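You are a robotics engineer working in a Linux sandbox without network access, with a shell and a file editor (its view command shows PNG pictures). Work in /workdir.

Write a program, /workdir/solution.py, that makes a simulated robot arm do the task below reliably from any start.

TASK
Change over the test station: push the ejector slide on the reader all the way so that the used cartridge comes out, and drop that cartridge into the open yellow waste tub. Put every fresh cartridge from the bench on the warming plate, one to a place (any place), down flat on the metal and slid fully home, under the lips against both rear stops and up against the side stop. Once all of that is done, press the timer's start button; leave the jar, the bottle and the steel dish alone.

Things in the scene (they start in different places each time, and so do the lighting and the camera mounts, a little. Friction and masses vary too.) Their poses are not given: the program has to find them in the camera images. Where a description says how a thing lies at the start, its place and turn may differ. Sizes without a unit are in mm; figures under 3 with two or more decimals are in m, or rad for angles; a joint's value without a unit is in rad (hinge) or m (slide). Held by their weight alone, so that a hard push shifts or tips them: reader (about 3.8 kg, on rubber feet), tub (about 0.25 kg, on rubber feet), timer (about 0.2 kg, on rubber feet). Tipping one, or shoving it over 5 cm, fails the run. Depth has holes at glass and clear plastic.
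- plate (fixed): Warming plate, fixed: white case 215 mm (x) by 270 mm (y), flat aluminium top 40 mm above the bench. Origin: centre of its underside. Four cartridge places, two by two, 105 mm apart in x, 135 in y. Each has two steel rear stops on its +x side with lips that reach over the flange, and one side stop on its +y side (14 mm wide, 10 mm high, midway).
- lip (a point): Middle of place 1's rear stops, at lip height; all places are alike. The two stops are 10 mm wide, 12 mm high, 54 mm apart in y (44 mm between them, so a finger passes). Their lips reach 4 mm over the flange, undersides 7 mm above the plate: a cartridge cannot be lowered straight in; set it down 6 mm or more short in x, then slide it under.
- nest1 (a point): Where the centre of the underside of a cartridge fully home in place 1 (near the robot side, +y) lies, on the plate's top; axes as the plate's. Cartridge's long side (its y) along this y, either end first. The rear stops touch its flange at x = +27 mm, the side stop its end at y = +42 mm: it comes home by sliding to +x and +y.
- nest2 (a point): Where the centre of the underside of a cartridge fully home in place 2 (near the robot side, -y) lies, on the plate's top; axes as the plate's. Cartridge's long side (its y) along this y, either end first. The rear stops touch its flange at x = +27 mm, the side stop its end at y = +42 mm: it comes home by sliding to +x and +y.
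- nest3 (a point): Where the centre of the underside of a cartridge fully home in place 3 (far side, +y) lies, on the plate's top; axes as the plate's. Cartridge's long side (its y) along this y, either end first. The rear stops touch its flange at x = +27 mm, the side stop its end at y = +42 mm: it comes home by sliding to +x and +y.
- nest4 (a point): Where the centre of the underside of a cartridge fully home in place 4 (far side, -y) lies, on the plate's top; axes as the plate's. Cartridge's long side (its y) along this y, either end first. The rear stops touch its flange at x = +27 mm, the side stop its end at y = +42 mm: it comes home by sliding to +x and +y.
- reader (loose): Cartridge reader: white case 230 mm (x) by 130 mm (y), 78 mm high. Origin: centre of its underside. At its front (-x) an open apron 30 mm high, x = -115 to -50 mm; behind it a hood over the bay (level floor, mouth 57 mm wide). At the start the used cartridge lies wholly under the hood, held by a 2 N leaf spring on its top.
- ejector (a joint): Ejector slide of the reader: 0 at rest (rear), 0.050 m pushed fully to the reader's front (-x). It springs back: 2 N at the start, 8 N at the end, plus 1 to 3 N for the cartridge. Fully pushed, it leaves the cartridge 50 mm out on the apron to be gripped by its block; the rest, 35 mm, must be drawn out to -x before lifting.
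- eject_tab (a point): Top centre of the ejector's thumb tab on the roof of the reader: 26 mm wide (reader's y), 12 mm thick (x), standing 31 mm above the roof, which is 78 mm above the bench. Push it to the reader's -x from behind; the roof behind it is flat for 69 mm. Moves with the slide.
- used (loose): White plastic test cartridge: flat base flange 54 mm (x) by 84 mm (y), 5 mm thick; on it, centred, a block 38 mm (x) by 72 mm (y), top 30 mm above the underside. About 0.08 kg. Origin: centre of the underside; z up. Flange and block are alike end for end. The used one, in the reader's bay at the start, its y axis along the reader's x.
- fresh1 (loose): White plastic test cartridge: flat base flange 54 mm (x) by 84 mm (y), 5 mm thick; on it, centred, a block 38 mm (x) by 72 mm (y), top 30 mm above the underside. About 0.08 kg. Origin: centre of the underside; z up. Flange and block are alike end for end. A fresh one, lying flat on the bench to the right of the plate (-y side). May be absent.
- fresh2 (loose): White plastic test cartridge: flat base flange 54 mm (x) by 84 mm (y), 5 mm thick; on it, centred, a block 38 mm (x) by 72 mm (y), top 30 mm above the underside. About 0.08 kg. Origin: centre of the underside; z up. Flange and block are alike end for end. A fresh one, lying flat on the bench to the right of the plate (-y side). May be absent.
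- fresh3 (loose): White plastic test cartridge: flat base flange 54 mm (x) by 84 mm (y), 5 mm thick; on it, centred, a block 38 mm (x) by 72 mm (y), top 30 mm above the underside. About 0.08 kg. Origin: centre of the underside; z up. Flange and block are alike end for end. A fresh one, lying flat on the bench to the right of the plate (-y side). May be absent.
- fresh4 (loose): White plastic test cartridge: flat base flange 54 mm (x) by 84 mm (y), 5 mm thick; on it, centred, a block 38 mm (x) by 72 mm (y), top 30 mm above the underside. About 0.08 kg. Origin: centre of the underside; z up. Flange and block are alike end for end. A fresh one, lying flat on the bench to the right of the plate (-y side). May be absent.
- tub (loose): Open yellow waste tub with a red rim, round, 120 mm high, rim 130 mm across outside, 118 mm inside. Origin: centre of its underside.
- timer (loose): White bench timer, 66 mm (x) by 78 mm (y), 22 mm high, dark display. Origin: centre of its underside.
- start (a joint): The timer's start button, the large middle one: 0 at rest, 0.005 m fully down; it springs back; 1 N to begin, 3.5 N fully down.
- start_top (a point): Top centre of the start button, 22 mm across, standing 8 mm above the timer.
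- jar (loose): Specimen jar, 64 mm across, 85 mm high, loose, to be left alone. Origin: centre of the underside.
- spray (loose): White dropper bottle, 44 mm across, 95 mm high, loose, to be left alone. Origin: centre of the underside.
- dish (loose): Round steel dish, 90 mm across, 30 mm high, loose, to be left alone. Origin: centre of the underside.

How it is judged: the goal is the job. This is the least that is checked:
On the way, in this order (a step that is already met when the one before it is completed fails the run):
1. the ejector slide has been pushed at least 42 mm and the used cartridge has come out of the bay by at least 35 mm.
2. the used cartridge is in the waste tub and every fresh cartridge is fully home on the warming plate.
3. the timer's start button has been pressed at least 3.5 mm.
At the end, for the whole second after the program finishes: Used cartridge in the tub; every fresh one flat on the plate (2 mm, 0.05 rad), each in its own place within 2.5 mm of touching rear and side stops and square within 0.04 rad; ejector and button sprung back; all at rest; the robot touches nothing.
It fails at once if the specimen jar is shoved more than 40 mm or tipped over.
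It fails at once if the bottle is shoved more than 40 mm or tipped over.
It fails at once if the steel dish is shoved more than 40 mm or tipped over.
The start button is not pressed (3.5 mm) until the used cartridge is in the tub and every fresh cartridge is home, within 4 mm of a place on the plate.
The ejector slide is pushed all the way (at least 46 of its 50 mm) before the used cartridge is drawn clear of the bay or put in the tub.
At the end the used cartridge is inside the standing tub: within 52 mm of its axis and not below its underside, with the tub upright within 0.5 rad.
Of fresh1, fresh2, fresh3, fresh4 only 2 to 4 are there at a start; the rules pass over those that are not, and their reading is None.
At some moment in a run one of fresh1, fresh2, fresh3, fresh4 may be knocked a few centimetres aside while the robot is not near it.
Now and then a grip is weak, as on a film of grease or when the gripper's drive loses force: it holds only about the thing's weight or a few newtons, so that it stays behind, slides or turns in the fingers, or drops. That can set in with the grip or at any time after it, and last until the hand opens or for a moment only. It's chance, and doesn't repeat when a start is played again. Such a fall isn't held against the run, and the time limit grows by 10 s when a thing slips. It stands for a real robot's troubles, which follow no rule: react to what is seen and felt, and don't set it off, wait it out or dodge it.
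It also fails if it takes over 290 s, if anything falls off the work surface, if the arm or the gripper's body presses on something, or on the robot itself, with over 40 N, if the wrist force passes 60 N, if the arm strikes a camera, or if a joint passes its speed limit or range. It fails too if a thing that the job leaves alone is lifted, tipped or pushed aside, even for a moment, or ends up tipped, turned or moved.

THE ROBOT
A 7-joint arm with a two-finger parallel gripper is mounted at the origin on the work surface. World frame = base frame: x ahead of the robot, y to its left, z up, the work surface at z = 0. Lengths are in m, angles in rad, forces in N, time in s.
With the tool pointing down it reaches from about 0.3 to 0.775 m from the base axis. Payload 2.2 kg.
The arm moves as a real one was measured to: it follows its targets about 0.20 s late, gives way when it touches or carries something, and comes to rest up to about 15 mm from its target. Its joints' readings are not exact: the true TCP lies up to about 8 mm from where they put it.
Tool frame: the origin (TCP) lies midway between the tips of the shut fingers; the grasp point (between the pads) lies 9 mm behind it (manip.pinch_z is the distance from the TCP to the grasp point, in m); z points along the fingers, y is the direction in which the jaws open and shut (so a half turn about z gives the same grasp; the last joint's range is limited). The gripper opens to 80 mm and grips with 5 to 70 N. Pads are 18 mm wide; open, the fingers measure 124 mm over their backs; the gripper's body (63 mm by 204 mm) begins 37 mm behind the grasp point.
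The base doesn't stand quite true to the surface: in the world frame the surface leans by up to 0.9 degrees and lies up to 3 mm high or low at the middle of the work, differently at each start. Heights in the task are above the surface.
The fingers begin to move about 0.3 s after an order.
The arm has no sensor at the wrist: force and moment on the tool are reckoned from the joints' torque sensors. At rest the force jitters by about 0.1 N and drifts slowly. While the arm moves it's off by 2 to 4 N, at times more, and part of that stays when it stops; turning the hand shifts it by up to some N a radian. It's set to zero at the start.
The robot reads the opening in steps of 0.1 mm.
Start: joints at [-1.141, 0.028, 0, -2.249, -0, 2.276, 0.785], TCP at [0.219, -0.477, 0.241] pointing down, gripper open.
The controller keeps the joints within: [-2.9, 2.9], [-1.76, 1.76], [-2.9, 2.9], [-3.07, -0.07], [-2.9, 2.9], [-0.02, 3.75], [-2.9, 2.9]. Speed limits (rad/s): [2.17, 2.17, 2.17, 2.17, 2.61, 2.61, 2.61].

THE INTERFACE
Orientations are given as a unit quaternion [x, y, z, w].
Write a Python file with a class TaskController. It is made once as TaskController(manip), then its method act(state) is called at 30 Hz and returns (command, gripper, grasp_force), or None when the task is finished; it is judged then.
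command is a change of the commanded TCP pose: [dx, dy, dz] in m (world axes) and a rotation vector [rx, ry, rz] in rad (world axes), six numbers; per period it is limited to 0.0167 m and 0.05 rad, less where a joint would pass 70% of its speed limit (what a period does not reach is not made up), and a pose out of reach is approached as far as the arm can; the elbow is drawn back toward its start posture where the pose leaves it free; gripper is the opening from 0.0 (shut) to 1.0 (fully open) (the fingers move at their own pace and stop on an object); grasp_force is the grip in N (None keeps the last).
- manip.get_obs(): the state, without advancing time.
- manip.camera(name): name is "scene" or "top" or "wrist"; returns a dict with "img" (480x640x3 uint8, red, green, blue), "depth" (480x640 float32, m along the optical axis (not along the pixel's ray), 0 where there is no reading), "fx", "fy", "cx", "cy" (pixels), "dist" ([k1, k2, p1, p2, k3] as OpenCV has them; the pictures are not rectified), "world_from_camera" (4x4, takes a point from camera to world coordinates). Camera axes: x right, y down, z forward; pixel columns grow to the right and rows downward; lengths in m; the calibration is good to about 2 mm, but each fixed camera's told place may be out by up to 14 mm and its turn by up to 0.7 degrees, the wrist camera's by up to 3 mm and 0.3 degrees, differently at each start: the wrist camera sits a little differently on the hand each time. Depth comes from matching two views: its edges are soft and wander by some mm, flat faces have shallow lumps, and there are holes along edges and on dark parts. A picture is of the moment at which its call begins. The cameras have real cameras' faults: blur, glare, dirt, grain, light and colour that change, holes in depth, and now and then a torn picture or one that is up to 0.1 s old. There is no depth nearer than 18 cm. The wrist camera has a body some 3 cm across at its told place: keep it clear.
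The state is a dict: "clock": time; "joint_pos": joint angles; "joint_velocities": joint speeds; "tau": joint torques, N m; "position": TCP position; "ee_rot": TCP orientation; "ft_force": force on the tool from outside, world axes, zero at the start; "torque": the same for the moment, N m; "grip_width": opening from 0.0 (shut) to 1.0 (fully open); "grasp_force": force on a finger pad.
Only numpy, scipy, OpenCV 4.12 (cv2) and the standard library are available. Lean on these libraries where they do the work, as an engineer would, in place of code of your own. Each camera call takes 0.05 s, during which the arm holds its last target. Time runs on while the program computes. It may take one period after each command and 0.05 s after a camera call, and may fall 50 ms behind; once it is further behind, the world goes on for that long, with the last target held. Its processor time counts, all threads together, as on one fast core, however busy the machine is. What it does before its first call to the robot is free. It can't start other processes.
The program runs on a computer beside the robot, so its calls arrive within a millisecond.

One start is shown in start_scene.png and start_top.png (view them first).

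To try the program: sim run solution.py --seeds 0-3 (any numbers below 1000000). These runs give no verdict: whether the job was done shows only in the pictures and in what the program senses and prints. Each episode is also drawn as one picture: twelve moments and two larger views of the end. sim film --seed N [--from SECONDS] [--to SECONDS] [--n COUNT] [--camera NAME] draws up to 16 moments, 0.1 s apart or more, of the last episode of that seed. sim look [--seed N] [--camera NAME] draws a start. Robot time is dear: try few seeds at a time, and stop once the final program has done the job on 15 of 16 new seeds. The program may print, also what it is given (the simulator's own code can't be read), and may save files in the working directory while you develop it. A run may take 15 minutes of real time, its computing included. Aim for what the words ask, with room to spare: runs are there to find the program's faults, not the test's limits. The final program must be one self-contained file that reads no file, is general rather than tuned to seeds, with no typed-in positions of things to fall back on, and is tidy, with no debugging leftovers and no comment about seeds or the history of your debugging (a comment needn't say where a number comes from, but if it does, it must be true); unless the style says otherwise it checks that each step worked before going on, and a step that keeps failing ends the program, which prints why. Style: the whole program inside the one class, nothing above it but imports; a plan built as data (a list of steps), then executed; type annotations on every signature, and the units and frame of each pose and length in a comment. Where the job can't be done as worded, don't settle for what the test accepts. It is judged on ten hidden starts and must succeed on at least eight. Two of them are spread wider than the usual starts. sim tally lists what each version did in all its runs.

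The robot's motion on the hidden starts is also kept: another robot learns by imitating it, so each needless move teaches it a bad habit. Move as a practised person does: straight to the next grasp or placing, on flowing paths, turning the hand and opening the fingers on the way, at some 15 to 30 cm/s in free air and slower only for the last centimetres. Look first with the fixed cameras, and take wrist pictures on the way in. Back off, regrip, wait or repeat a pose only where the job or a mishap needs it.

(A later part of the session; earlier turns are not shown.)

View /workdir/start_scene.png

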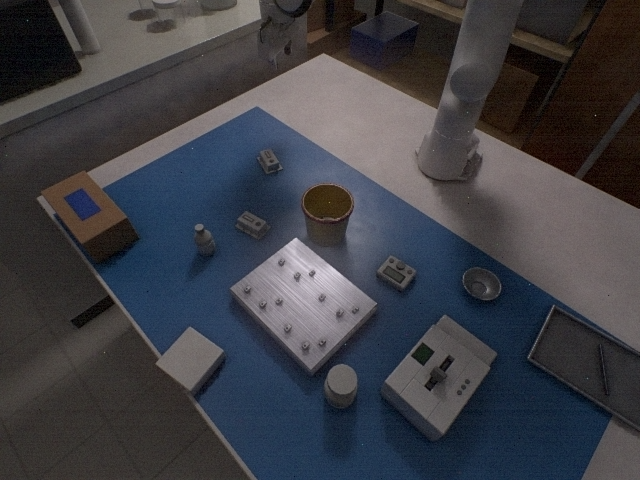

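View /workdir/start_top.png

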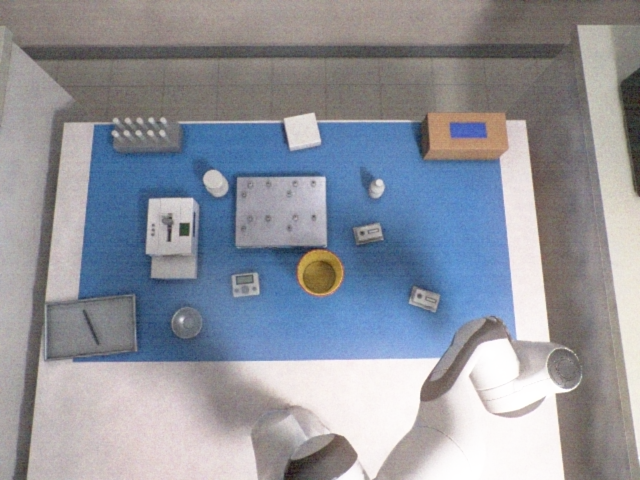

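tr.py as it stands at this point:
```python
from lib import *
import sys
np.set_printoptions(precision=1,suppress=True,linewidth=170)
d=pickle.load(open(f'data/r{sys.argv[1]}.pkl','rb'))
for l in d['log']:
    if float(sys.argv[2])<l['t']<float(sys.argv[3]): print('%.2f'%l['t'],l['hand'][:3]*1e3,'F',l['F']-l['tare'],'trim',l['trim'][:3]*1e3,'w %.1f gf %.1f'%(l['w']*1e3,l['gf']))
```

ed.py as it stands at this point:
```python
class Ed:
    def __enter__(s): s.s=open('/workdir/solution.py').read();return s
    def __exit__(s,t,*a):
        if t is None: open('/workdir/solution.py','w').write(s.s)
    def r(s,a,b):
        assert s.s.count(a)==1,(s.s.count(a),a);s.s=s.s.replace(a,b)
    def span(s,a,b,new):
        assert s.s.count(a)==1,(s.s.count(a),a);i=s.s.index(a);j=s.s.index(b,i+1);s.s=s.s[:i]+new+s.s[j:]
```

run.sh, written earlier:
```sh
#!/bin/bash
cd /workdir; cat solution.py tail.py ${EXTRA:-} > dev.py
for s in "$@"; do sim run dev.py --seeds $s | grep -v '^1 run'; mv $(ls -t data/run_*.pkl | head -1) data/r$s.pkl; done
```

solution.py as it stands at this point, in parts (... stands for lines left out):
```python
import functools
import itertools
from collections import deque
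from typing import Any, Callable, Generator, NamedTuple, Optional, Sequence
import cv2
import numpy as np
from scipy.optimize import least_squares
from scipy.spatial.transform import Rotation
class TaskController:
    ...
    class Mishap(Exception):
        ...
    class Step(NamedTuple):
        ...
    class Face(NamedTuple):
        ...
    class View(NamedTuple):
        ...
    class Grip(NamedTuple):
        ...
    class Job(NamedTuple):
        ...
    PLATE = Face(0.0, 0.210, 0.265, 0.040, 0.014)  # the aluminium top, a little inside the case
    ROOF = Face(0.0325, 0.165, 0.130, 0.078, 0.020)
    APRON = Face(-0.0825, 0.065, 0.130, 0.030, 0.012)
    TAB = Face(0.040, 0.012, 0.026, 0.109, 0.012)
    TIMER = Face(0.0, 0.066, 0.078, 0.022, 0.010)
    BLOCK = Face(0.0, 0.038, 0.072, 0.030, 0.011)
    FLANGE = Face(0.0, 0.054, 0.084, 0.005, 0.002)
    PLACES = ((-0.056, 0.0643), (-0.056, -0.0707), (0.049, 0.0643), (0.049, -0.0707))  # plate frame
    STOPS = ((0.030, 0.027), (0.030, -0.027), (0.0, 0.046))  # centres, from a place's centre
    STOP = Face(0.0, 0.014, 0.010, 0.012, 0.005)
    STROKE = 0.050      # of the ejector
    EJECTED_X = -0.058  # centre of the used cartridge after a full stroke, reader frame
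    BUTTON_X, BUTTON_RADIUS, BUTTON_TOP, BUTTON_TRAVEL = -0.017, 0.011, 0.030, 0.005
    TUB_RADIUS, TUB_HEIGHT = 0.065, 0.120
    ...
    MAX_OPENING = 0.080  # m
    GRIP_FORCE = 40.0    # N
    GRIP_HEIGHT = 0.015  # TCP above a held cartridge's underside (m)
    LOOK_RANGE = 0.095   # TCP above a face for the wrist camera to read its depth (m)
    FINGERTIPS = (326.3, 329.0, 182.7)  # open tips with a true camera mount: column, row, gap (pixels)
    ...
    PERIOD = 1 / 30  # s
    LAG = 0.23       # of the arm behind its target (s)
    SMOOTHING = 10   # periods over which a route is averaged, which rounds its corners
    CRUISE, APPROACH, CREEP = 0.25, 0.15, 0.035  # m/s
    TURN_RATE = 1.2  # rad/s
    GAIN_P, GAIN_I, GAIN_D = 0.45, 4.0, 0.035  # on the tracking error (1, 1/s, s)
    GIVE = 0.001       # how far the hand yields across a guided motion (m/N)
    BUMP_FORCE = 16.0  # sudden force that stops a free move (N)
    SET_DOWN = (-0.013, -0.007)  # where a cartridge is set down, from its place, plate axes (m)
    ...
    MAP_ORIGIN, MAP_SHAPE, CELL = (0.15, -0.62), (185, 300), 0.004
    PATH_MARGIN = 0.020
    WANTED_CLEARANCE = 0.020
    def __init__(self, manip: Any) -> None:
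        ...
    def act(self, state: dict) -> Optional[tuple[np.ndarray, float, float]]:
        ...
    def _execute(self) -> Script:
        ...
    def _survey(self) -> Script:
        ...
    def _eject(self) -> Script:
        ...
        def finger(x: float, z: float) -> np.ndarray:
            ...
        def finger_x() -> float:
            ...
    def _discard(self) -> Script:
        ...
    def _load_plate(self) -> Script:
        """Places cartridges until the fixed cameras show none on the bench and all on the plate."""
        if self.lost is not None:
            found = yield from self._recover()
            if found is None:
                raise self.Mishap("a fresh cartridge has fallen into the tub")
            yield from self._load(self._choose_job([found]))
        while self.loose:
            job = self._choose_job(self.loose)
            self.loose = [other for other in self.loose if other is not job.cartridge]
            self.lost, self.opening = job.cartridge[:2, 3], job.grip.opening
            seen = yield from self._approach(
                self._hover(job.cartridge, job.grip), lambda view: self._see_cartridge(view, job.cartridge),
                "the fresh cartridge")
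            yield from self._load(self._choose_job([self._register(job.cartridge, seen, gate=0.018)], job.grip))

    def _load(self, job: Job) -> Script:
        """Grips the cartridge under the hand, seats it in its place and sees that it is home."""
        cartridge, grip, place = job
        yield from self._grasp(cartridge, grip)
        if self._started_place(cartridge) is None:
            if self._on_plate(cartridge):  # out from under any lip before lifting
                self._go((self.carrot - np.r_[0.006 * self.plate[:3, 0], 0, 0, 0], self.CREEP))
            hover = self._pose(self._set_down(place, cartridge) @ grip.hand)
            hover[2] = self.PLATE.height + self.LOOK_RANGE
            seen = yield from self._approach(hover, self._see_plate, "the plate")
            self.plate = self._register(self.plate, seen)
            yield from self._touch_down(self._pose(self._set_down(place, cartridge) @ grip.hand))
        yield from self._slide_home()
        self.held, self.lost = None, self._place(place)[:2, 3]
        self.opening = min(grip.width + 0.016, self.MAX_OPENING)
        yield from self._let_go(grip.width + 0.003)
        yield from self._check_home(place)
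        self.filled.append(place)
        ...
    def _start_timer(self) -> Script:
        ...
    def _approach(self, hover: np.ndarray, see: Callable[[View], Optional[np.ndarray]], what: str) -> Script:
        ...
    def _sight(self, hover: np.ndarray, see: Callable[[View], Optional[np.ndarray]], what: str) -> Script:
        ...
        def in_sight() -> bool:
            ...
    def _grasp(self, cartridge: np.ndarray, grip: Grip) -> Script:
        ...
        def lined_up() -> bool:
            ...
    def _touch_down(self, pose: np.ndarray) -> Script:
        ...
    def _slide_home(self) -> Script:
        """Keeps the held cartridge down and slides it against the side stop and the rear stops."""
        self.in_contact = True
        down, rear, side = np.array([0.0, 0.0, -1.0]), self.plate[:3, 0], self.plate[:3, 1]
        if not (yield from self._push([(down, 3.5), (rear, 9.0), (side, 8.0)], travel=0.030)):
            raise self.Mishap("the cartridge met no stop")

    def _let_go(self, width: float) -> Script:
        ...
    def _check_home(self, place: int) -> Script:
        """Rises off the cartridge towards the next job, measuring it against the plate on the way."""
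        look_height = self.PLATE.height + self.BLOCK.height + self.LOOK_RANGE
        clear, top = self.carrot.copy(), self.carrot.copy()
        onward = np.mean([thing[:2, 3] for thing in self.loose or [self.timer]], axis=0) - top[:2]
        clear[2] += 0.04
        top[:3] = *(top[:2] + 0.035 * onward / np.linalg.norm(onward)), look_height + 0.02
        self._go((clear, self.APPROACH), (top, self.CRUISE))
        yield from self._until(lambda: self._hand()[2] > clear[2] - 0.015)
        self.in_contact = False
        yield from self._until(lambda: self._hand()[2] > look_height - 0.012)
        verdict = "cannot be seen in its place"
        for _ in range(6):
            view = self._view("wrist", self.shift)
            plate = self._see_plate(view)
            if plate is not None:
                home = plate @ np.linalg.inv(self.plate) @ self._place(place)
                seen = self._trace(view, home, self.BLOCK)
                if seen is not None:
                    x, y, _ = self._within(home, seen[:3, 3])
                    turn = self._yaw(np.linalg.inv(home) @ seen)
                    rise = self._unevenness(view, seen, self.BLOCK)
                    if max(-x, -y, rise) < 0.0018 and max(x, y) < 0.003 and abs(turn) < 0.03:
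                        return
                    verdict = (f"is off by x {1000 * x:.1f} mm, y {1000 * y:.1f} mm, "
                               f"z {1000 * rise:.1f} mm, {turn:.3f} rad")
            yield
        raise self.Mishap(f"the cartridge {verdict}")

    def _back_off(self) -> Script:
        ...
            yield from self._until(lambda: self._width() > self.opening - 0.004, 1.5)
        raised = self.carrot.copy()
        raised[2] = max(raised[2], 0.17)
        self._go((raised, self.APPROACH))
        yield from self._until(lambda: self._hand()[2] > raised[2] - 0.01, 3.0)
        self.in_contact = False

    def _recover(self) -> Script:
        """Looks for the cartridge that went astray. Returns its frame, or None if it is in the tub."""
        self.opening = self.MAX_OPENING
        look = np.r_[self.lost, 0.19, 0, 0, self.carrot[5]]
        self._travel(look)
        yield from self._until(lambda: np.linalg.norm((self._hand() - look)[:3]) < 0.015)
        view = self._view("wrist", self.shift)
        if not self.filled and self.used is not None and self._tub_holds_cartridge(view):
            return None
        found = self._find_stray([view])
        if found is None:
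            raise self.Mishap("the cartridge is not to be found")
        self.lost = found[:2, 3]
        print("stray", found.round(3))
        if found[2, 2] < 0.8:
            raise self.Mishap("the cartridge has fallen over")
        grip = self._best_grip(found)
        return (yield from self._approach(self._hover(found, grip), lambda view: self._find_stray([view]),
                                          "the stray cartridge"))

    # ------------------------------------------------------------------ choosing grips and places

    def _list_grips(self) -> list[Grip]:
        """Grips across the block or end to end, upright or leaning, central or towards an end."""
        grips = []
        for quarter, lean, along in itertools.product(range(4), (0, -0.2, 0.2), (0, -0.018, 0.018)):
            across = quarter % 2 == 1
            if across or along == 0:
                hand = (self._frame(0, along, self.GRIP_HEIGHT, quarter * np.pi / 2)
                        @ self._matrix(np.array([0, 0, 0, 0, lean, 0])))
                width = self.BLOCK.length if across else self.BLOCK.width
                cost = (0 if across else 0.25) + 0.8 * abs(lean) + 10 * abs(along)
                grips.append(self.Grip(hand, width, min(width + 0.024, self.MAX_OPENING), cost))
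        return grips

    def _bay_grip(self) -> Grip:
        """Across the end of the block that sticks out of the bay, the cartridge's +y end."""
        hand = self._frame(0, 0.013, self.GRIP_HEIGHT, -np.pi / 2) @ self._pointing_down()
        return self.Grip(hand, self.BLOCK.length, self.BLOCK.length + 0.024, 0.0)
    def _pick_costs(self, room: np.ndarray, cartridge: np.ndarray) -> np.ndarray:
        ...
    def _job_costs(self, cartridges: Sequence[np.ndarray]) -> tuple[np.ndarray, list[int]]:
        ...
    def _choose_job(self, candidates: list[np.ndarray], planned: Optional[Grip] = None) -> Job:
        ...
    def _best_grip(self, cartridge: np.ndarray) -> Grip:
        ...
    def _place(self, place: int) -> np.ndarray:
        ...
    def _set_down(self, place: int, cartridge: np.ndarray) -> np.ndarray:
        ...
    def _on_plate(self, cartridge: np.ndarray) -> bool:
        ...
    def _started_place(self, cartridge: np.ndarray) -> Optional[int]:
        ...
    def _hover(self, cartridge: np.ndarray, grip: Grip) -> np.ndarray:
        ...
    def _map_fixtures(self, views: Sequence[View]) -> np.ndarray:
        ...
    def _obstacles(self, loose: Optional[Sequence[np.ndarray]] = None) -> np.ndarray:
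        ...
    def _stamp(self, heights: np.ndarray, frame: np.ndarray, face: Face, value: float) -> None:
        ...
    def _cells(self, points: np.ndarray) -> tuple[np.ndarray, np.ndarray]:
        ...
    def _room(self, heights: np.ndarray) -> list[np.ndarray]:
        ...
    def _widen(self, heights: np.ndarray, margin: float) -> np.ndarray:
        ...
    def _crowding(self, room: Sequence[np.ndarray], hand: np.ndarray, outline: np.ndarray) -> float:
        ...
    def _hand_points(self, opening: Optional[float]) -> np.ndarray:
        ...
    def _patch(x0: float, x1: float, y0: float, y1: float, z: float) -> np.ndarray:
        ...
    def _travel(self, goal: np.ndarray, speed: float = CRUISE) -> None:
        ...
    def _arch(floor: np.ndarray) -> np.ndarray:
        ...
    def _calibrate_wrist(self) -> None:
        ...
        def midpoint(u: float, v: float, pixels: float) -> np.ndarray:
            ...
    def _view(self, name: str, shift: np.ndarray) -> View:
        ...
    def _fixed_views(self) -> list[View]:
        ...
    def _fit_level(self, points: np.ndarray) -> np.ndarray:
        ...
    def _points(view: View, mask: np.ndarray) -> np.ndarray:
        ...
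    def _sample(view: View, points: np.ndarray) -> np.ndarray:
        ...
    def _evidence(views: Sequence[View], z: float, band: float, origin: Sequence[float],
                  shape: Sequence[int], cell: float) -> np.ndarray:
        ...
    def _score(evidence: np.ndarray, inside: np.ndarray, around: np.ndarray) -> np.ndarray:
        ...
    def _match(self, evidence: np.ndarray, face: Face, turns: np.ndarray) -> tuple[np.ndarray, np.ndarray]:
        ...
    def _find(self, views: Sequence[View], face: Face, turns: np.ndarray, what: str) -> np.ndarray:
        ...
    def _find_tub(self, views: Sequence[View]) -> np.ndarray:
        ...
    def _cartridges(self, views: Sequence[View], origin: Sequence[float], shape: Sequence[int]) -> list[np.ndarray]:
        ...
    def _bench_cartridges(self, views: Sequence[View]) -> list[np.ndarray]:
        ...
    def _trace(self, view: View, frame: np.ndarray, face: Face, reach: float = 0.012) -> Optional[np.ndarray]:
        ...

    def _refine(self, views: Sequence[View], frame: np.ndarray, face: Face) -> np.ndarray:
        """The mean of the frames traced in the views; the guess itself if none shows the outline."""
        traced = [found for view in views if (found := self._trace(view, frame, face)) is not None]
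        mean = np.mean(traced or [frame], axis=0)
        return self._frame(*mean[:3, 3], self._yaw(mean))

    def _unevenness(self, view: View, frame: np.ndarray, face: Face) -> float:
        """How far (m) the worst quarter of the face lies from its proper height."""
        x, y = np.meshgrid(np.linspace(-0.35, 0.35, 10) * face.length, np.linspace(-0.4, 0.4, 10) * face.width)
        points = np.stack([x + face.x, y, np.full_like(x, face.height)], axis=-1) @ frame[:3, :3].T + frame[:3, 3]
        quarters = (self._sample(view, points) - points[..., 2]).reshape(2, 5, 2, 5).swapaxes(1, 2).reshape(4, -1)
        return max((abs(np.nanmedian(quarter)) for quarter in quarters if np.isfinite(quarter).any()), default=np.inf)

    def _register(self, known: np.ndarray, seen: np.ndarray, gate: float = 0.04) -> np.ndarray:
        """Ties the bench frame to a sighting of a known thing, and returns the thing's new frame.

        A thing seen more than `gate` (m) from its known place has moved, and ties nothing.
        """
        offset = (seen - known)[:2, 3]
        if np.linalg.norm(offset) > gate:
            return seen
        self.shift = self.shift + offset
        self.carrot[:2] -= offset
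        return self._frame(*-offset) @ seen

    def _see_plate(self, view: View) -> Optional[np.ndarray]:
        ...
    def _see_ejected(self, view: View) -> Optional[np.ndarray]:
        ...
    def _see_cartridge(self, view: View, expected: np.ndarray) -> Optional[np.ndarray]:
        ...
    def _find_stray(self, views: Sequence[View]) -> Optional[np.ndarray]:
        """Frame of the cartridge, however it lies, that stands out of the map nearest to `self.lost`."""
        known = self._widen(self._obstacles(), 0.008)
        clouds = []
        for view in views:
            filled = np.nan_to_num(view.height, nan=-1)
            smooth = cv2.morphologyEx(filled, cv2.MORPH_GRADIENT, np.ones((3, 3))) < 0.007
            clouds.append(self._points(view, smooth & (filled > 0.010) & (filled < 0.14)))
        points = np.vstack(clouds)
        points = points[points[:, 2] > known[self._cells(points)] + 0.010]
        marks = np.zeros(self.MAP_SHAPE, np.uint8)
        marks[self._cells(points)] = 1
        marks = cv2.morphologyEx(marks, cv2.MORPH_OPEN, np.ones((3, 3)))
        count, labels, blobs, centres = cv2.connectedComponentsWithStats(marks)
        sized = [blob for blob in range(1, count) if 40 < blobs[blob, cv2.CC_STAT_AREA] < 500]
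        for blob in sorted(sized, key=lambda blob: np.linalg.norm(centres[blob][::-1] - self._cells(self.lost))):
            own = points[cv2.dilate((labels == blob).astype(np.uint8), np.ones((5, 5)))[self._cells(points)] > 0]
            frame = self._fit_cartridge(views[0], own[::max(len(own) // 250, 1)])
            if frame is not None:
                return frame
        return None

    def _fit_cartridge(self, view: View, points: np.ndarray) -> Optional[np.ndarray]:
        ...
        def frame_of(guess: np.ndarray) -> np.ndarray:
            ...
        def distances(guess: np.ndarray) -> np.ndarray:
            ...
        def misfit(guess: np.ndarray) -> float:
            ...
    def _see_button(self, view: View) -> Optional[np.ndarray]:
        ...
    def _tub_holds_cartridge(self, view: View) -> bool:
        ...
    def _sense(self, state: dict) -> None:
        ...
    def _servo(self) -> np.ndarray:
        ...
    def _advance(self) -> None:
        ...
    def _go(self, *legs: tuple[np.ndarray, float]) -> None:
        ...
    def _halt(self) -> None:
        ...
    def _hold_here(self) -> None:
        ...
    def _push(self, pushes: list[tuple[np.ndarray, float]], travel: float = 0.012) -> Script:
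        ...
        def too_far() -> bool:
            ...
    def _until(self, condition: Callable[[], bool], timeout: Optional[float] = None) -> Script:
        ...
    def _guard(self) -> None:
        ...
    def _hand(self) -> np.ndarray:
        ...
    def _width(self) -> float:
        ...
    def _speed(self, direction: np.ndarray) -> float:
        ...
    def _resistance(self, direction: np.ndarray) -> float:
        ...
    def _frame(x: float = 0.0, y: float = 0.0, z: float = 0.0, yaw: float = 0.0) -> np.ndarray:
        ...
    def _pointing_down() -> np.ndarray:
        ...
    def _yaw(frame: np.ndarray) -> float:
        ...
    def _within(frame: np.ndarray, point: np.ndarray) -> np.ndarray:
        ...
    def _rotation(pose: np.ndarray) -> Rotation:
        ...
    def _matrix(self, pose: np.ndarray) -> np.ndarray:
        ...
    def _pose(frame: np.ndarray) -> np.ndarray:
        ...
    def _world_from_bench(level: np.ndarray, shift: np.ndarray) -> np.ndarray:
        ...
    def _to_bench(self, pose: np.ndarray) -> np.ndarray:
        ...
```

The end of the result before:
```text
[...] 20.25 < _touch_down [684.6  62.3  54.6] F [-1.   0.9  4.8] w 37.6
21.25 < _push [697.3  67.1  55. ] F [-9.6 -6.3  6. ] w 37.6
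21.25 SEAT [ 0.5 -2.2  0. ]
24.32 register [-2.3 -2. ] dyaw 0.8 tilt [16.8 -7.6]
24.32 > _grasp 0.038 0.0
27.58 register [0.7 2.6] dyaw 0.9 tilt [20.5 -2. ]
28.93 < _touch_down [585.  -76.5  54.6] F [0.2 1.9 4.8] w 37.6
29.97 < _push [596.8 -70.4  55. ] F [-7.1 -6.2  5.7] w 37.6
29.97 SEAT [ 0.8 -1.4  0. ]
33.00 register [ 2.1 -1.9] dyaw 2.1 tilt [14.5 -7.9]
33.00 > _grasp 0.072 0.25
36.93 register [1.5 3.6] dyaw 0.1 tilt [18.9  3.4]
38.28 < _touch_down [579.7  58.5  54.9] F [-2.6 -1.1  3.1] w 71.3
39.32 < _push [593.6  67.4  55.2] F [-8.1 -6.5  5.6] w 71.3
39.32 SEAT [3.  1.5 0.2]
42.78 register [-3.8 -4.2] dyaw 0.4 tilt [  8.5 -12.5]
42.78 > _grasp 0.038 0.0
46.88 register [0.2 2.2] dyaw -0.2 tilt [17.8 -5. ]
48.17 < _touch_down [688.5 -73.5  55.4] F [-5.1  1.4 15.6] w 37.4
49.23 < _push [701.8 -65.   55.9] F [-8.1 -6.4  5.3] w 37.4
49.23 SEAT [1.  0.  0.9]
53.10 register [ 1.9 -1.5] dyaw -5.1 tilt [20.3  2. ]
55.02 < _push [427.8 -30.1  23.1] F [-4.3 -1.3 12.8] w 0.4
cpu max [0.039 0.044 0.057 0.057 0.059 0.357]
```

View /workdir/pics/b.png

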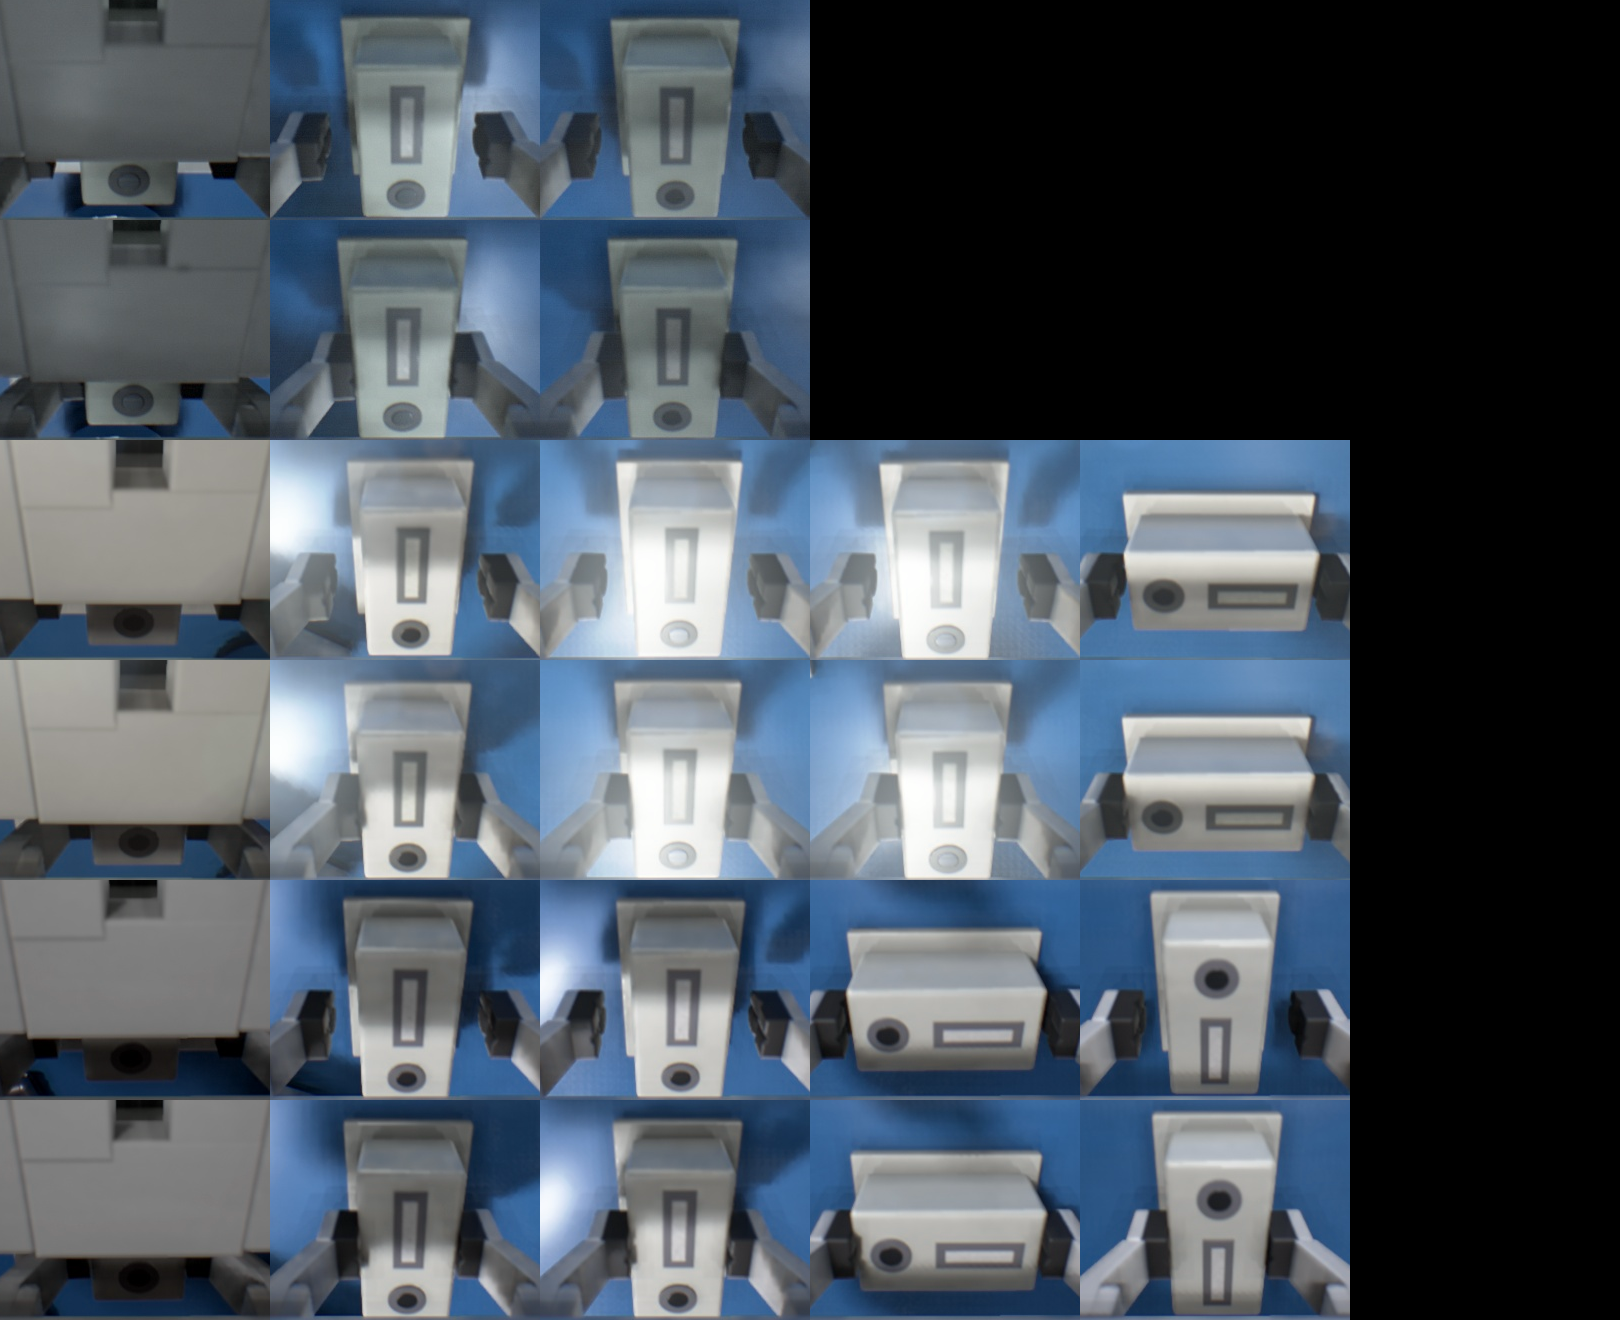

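```bash
cd /workdir; python3 tr.py 2 27.9 28.8; python3 - <<'E'
from ed import Ed
with Ed() as e:
    e.r("""job.grip))

    def _load(""","""job.grip))
        yield from self._audit()

    def _audit(self) -> Script:
        \"\"\"Checks with the fixed cameras that no cartridge is left on the bench or has left its place.\"\"\"
        views = []
        for name, shift in self.fixed_shift.items():
            views.append(self._view(name, shift))
            yield
        self.loose = self._bench_cartridges(views)
        for place in self.filled:
            if np.mean(np.array([self._relief(view, self._place(place), self.BLOCK) for view in views]) < -0.018,
                       axis=(1, 2)).max() > 0.2:
                self.filled.remove(place)
                self.lost = self._place(place)[:2, 3]
                raise self.Mishap("a cartridge has left its place")
        if self.loose:
            raise self.Mishap("a cartridge is still on the bench")

    def _load(""")
    e.span("    def _unevenness(","    def _register(",'''    def _relief(self, view: View, frame: np.ndarray, face: Face) -> np.ndarray:
        """Seen minus proper height (m) over the face: one row of samples for each of its quarters."""
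        x, y = np.meshgrid(np.linspace(-0.35, 0.35, 10) * face.length, np.linspace(-0.4, 0.4, 10) * face.width)
        points = np.stack([x + face.x, y, np.full_like(x, face.height)], axis=-1) @ frame[:3, :3].T + frame[:3, 3]
        return (self._sample(view, points) - points[..., 2]).reshape(2, 5, 2, 5).swapaxes(1, 2).reshape(4, -1)

''')
    e.r("rise = self._unevenness(view, seen, self.BLOCK)","""rise = max((np.nanmedian(quarter) for quarter in self._relief(view, seen, self.BLOCK)
                                if np.isfinite(quarter).any()), default=np.inf)""")
    e.r("""        if not (yield from self._push([(down, 3.5), (rear, 9.0), (side, 8.0)], travel=0.030)):
            raise self.Mishap("the cartridge met no stop")
""","""        yield from self._push([(down, 3.5), (rear, 9.0), (side, 8.0)], travel=0.026)
""")
    e.span("    def _recover(self)","    # ----",'''    def _recover(self) -> Script:
        """Finds the cartridge that went astray and leaves the hand above it.

        Returns its frame, or None if it has landed in the tub.
        """
        self.opening = self.MAX_OPENING
        found = yield from self._search(self.lost)
        if found is None:
            views = self._fixed_views()
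            spots = [blob[:, :2].mean(axis=0) for view in views for blob in self._strays(view, 0.015)]
            for spot in sorted(spots, key=lambda spot: np.linalg.norm(spot - self.lost))[:3]:
                if (found := (yield from self._search(spot))) is not None:
                    break
        if found is None:
            return None
        self.lost = found[:2, 3]
        print("stray", found.round(3))
        if found[2, 2] < 0.8:
            raise self.Mishap("the cartridge has fallen over")
        return (yield from self._approach(self._hover(found, self._best_grip(found)), self._see_stray,
                                          "the stray cartridge"))

    def _search(self, spot: np.ndarray) -> Script:
        """Looks down from above the spot (x, y in m); returns the frame of a stray cartridge, or None."""
        look = self._pose(self._frame(*spot, self.SEARCH_HEIGHT, self.carrot[5]) @ self._pointing_down())
        self._travel(look)
        yield from self._until(lambda: np.linalg.norm((self._hand() - look)[:3]) < 0.015)
        for _ in range(2):
            if (found := self._see_stray(self._view("wrist", self.shift))) is not None:
                return found
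            yield
        return None

''')
    e.r("""        \"\"\"Finds the cartridge that went astray and leaves the hand above it.

        Returns its frame, or None if it has landed in the tub.
        \"\"\"""",'''        """Finds the cartridge that went astray and hovers above it. Returns its frame, or None."""''')
    e.r("""            self.used = yield from self._recover()
            if self.used is None:
                self.lost = None
                return
""","""            self.used = yield from self._recover()
        if self.used is None:
            yield from self._search(self.tub[:2, 3])
            yield from self._check_tub()
            return
""")
    e.r("""grip.opening - 0.002, 1.5)
        for _ in range(8):""","""grip.opening - 0.002, 1.5)
        yield from self._check_tub()

    def _check_tub(self) -> Script:
        \"\"\"Sees, from above the tub, that the used cartridge lies in it.\"\"\"
        for _ in range(8):""")
    e.r('"a fresh cartridge has fallen into the tub"','"a fresh cartridge is nowhere to be found within reach"')
    e.r("    FINGERTIPS =","    SEARCH_HEIGHT = 0.19  # TCP above the bench when looking for a stray cartridge (m)\n    FINGERTIPS =")
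    e.r("raised[2] = max(raised[2], 0.17)","raised[2] = max(raised[2], self.SEARCH_HEIGHT)")
    e.r("self._hand()[2] > raised[2] - 0.01, 3.0)","self._hand()[2] > raised[2] - 0.04, 3.0)")
    e.span("    def _find_stray(","    def _fit_cartridge(",'''    def _strays(self, view: View, roughness: float) -> list[np.ndarray]:
        """Bench points (m) of each cartridge-sized lump that is not on the map, nearest to `self.lost` first.

        Pixels whose neighbours differ in height by over `roughness` (m) are blurred edges, and left out.
        """
        filled = np.nan_to_num(view.height, nan=-1)
        smooth = cv2.morphologyEx(filled, cv2.MORPH_GRADIENT, np.ones((3, 3))) < roughness
        points = self._points(view, smooth & (filled > 0.010) & (filled < 0.14))
        points = points[points[:, 2] > self._widen(self._obstacles(), 0.008)[self._cells(points)] + 0.010]
        marks = np.zeros(self.MAP_SHAPE, np.uint8)
        marks[self._cells(points)] = 1
        marks = cv2.morphologyEx(cv2.morphologyEx(marks, cv2.MORPH_CLOSE, np.ones((2, 2))), cv2.MORPH_OPEN, np.ones((3, 3)))
        count, labels, stats, _ = cv2.connectedComponentsWithStats(marks)
        lumps = [points[cv2.dilate((labels == label).astype(np.uint8), np.ones((5, 5)))[self._cells(points)] > 0]
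                 for label in range(1, count) if 40 < stats[label, cv2.CC_STAT_AREA] < 500]
        lumps = [lump for lump in lumps if 0.25 < np.linalg.norm(lump[:, :2].mean(axis=0)) < 0.79]
        return sorted(lumps, key=lambda lump: np.linalg.norm(lump[:, :2].mean(axis=0) - self.lost))

    def _see_stray(self, view: View) -> Optional[np.ndarray]:
        """Frame of the stray cartridge, however it lies."""
        for lump in self._strays(view, 0.007)[:2]:
            if (frame := self._fit_cartridge(view, lump[::max(len(lump) // 250, 1)])) is not None:
                return frame
        return None

''')
    e.r("""            flat = self._frame(*frame[:3, 3], self._yaw(frame))
""","""            floor = min((0.0, self.APRON.height, self.PLATE.height), key=lambda z: abs(z - frame[2, 3]))
            flat = self._frame(*frame[:2, 3], floor if abs(floor - frame[2, 3]) < 0.003 else frame[2, 3], self._yaw(frame))
""")
E
rm SNAP; ./run.sh 4 5 6 7
```

```text
27.92 [682.2 -65.6  99.4] F [-0.1  0.1  0. ] trim [ 9.5 -0.7 -0.8] w 37.4 gf 40.0
27.95 [682.8 -65.2  93.8] F [ 0.1  0.6 -0.3] trim [10.  -0.7 -0.2] w 37.4 gf 40.0
27.98 [683.4 -64.8  88.4] F [ 0.5  0.9 -0.5] trim [10.4 -0.7  0.4] w 37.4 gf 40.0
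28.02 [683.9 -64.4  83.2] F [ 1.   1.  -0.9] trim [10.8 -0.7  1. ] w 37.4 gf 40.0
28.05 [684.5 -64.1  78.4] F [ 0.8  1.  -1.7] trim [11.  -0.7  1.7] w 37.4 gf 40.0
28.08 [685.  -63.9  74.2] F [ 0.8  1.3 -1.4] trim [11.1 -0.7  2.4] w 37.4 gf 40.0
28.12 [685.7 -63.8  70.6] F [ 0.8  0.9 -1.2] trim [11.1 -0.6  3. ] w 37.4 gf 40.0
28.15 [686.4 -63.7  67.6] F [ 1.1  1.1 -0.8] trim [11.  -0.6  3.4] w 37.4 gf 40.0
28.18 [687.  -63.7  65.3] F [ 0.8  0.9 -0.4] trim [10.8 -0.5  3.6] w 37.4 gf 40.0
28.22 [687.7 -63.7  63.5] F [ 0.5  0.7 -0.1] trim [10.6 -0.4  3.6] w 37.4 gf 40.0
28.25 [688.3 -63.7  62.1] F [ 0.2  0.5 -0.1] trim [10.4 -0.4  3.6] w 37.4 gf 40.0
28.28 [688.8 -63.7  61.2] F [0.  0.3 0.1] trim [10.1 -0.4  3.4] w 37.4 gf 40.0
28.32 [689.2 -63.7  60.5] F [0.  0.2 0.1] trim [ 9.9 -0.4  3.2] w 37.4 gf 40.0
28.35 [689.5 -63.7  60. ] F [0.1 0.3 0.3] trim [ 9.6 -0.4  3. ] w 37.4 gf 40.0
28.38 [689.8 -63.6  59.6] F [0.1 0.3 0.5] trim [ 9.4 -0.4  2.8] w 37.4 gf 40.0
28.42 [689.9 -63.6  59.2] F [-0.   0.2  0.7] trim [ 9.2 -0.4  2.4] w 37.4 gf 40.0
28.45 [690.  -63.5  58.8] F [0.2 0.1 0.6] trim [ 9.  -0.5  2. ] w 37.4 gf 40.0
28.48 [690.  -63.4  58.2] F [0.4 0.2 0.6] trim [ 8.8 -0.5  1.6] w 37.4 gf 40.0
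28.52 [690.  -63.4  57.5] F [ 0.6 -0.1  0.6] trim [ 8.6 -0.5  1.3] w 37.4 gf 40.0
28.55 [690.  -63.3  56.6] F [ 0.7 -0.2  0.8] trim [ 8.4 -0.6  1. ] w 37.4 gf 40.0
28.58 [689.9 -63.3  55.6] F [-7.1  1.  23. ] trim [ 7.   0.2 -6.5] w 37.6 gf 40.0
28.62 [690.2 -63.3  55.7] F [-2.3  0.2 10.7] trim [ 8.   1.2 -5.5] w 37.4 gf 40.0
28.65 [690.3 -63.3  55.6] F [-0.7 -0.1  6.9] trim [ 9.1  2.1 -4.9] w 37.4 gf 40.0
28.68 [690.3 -63.3  55.7] F [-0.1 -0.4  5.6] trim [10.1  3.  -4.6] w 37.4 gf 40.0
28.72 [690.4 -63.2  55.7] F [ 0.3 -0.8  4.5] trim [11.2  4.  -4.4] w 37.4 gf 40.0
28.75 [690.5 -63.1  55.7] F [ 0.3 -0.9  3.8] trim [12.3  4.9 -4.3] w 37.4 gf 40.0
28.78 [690.7 -62.9  55.7] F [ 0.3 -1.   3.6] trim [13.3  5.8 -4.3] w 37.4 gf 40.0
seed 4: ran (45.85 s, 0.3 s of it while the program computed)
  peaks (forces smoothed over 0.04 s; joint_speed as a share of its limit): {'wrist_N': 17.03, 'joint_speed': 0.56}
  printed:
    Done: used cartridge in the tub, 3 fresh ones home, timer started.
seed 4 drawn, picture: /workdir/pics/film_24_4.png
seed 5: ran (43.67 s, 0.38 s of it while the program computed)
  peaks (forces smoothed over 0.04 s; joint_speed as a share of its limit): {'wrist_N': 16.62, 'joint_speed': 0.64}
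  printed:
    10.9 s, drop the used cartridge in the tub, try 1: the cartridge slipped out of the grip
    stray [[ 0.205 -0.979  0.     0.495]
     [ 0.979  0.205  0.     0.333]
     [ 0.     0.     1.     0.03 ]
     [ 0.     0.     0.     1.   ]]
    Done: used cartridge in the tub, 2 fresh ones home, timer started.
seed 5 drawn, picture: /workdir/pics/film_25_5.png
seed 6: ran (75.22 s, 0.4 s of it while the program computed)
  peaks (forces smoothed over 0.04 s; joint_speed as a share of its limit): {'wrist_N': 15.71, 'joint_speed': 0.76}
  printed:
    41.4 s, load the warming plate, try 1: a cartridge is still on the bench
    43.6 s, load the warming plate, try 2: the wrist camera does not show the fresh cartridge
    52.7 s, load the warming plate, try 3: the hand did not get where it was sent
    60.4 s, load the warming plate, try 4: the hand did not get where it was sent
    64.1 s, load the warming plate, try 5: the hand did not get where it was sent
    67.4 s, load the warming plate, try 6: the hand did not get where it was sent
    70.5 s, load the warming plate, try 7: the hand did not get where it was sent
    73.6 s, load the warming plate, try 8: the hand did not get where it was sent
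    Giving up: could not load the warming plate in 8 tries.
seed 6 drawn, picture: /workdir/pics/film_26_6.png
seed 7: ran (81.42 s, 0.57 s of it while the program computed)
  peaks (forces smoothed over 0.04 s; joint_speed as a share of its limit): {'wrist_N': 15.09, 'joint_speed': 0.68}
  printed:
    42.1 s, load the warming plate, try 1: a cartridge has left its place
    stray [[ 1.     0.023  0.     0.53 ]
     [-0.023  1.     0.     0.051]
     [ 0.     0.     1.     0.04 ]
     [ 0.     0.     0.     1.   ]]
    50.5 s, load the warming plate, try 2: a cartridge is still on the bench
    52.8 s, load the warming plate, try 3: the wrist camera does not show the fresh cartridge
    61.9 s, load the warming plate, try 4: the hand did not get where it was sent
    69.7 s, load the warming plate, try 5: the hand did not get where it was sent
    73.3 s, load the warming plate, try 6: the hand did not get where it was sent
    76.7 s, load the warming plate, try 7: the hand did not get where it was sent
    79.8 s, load the warming plate, try 8: the hand did not get where it was sent
    Giving up: could not load the warming plate in 8 tries.
seed 7 drawn, picture: /workdir/pics/film_27_7.png
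```

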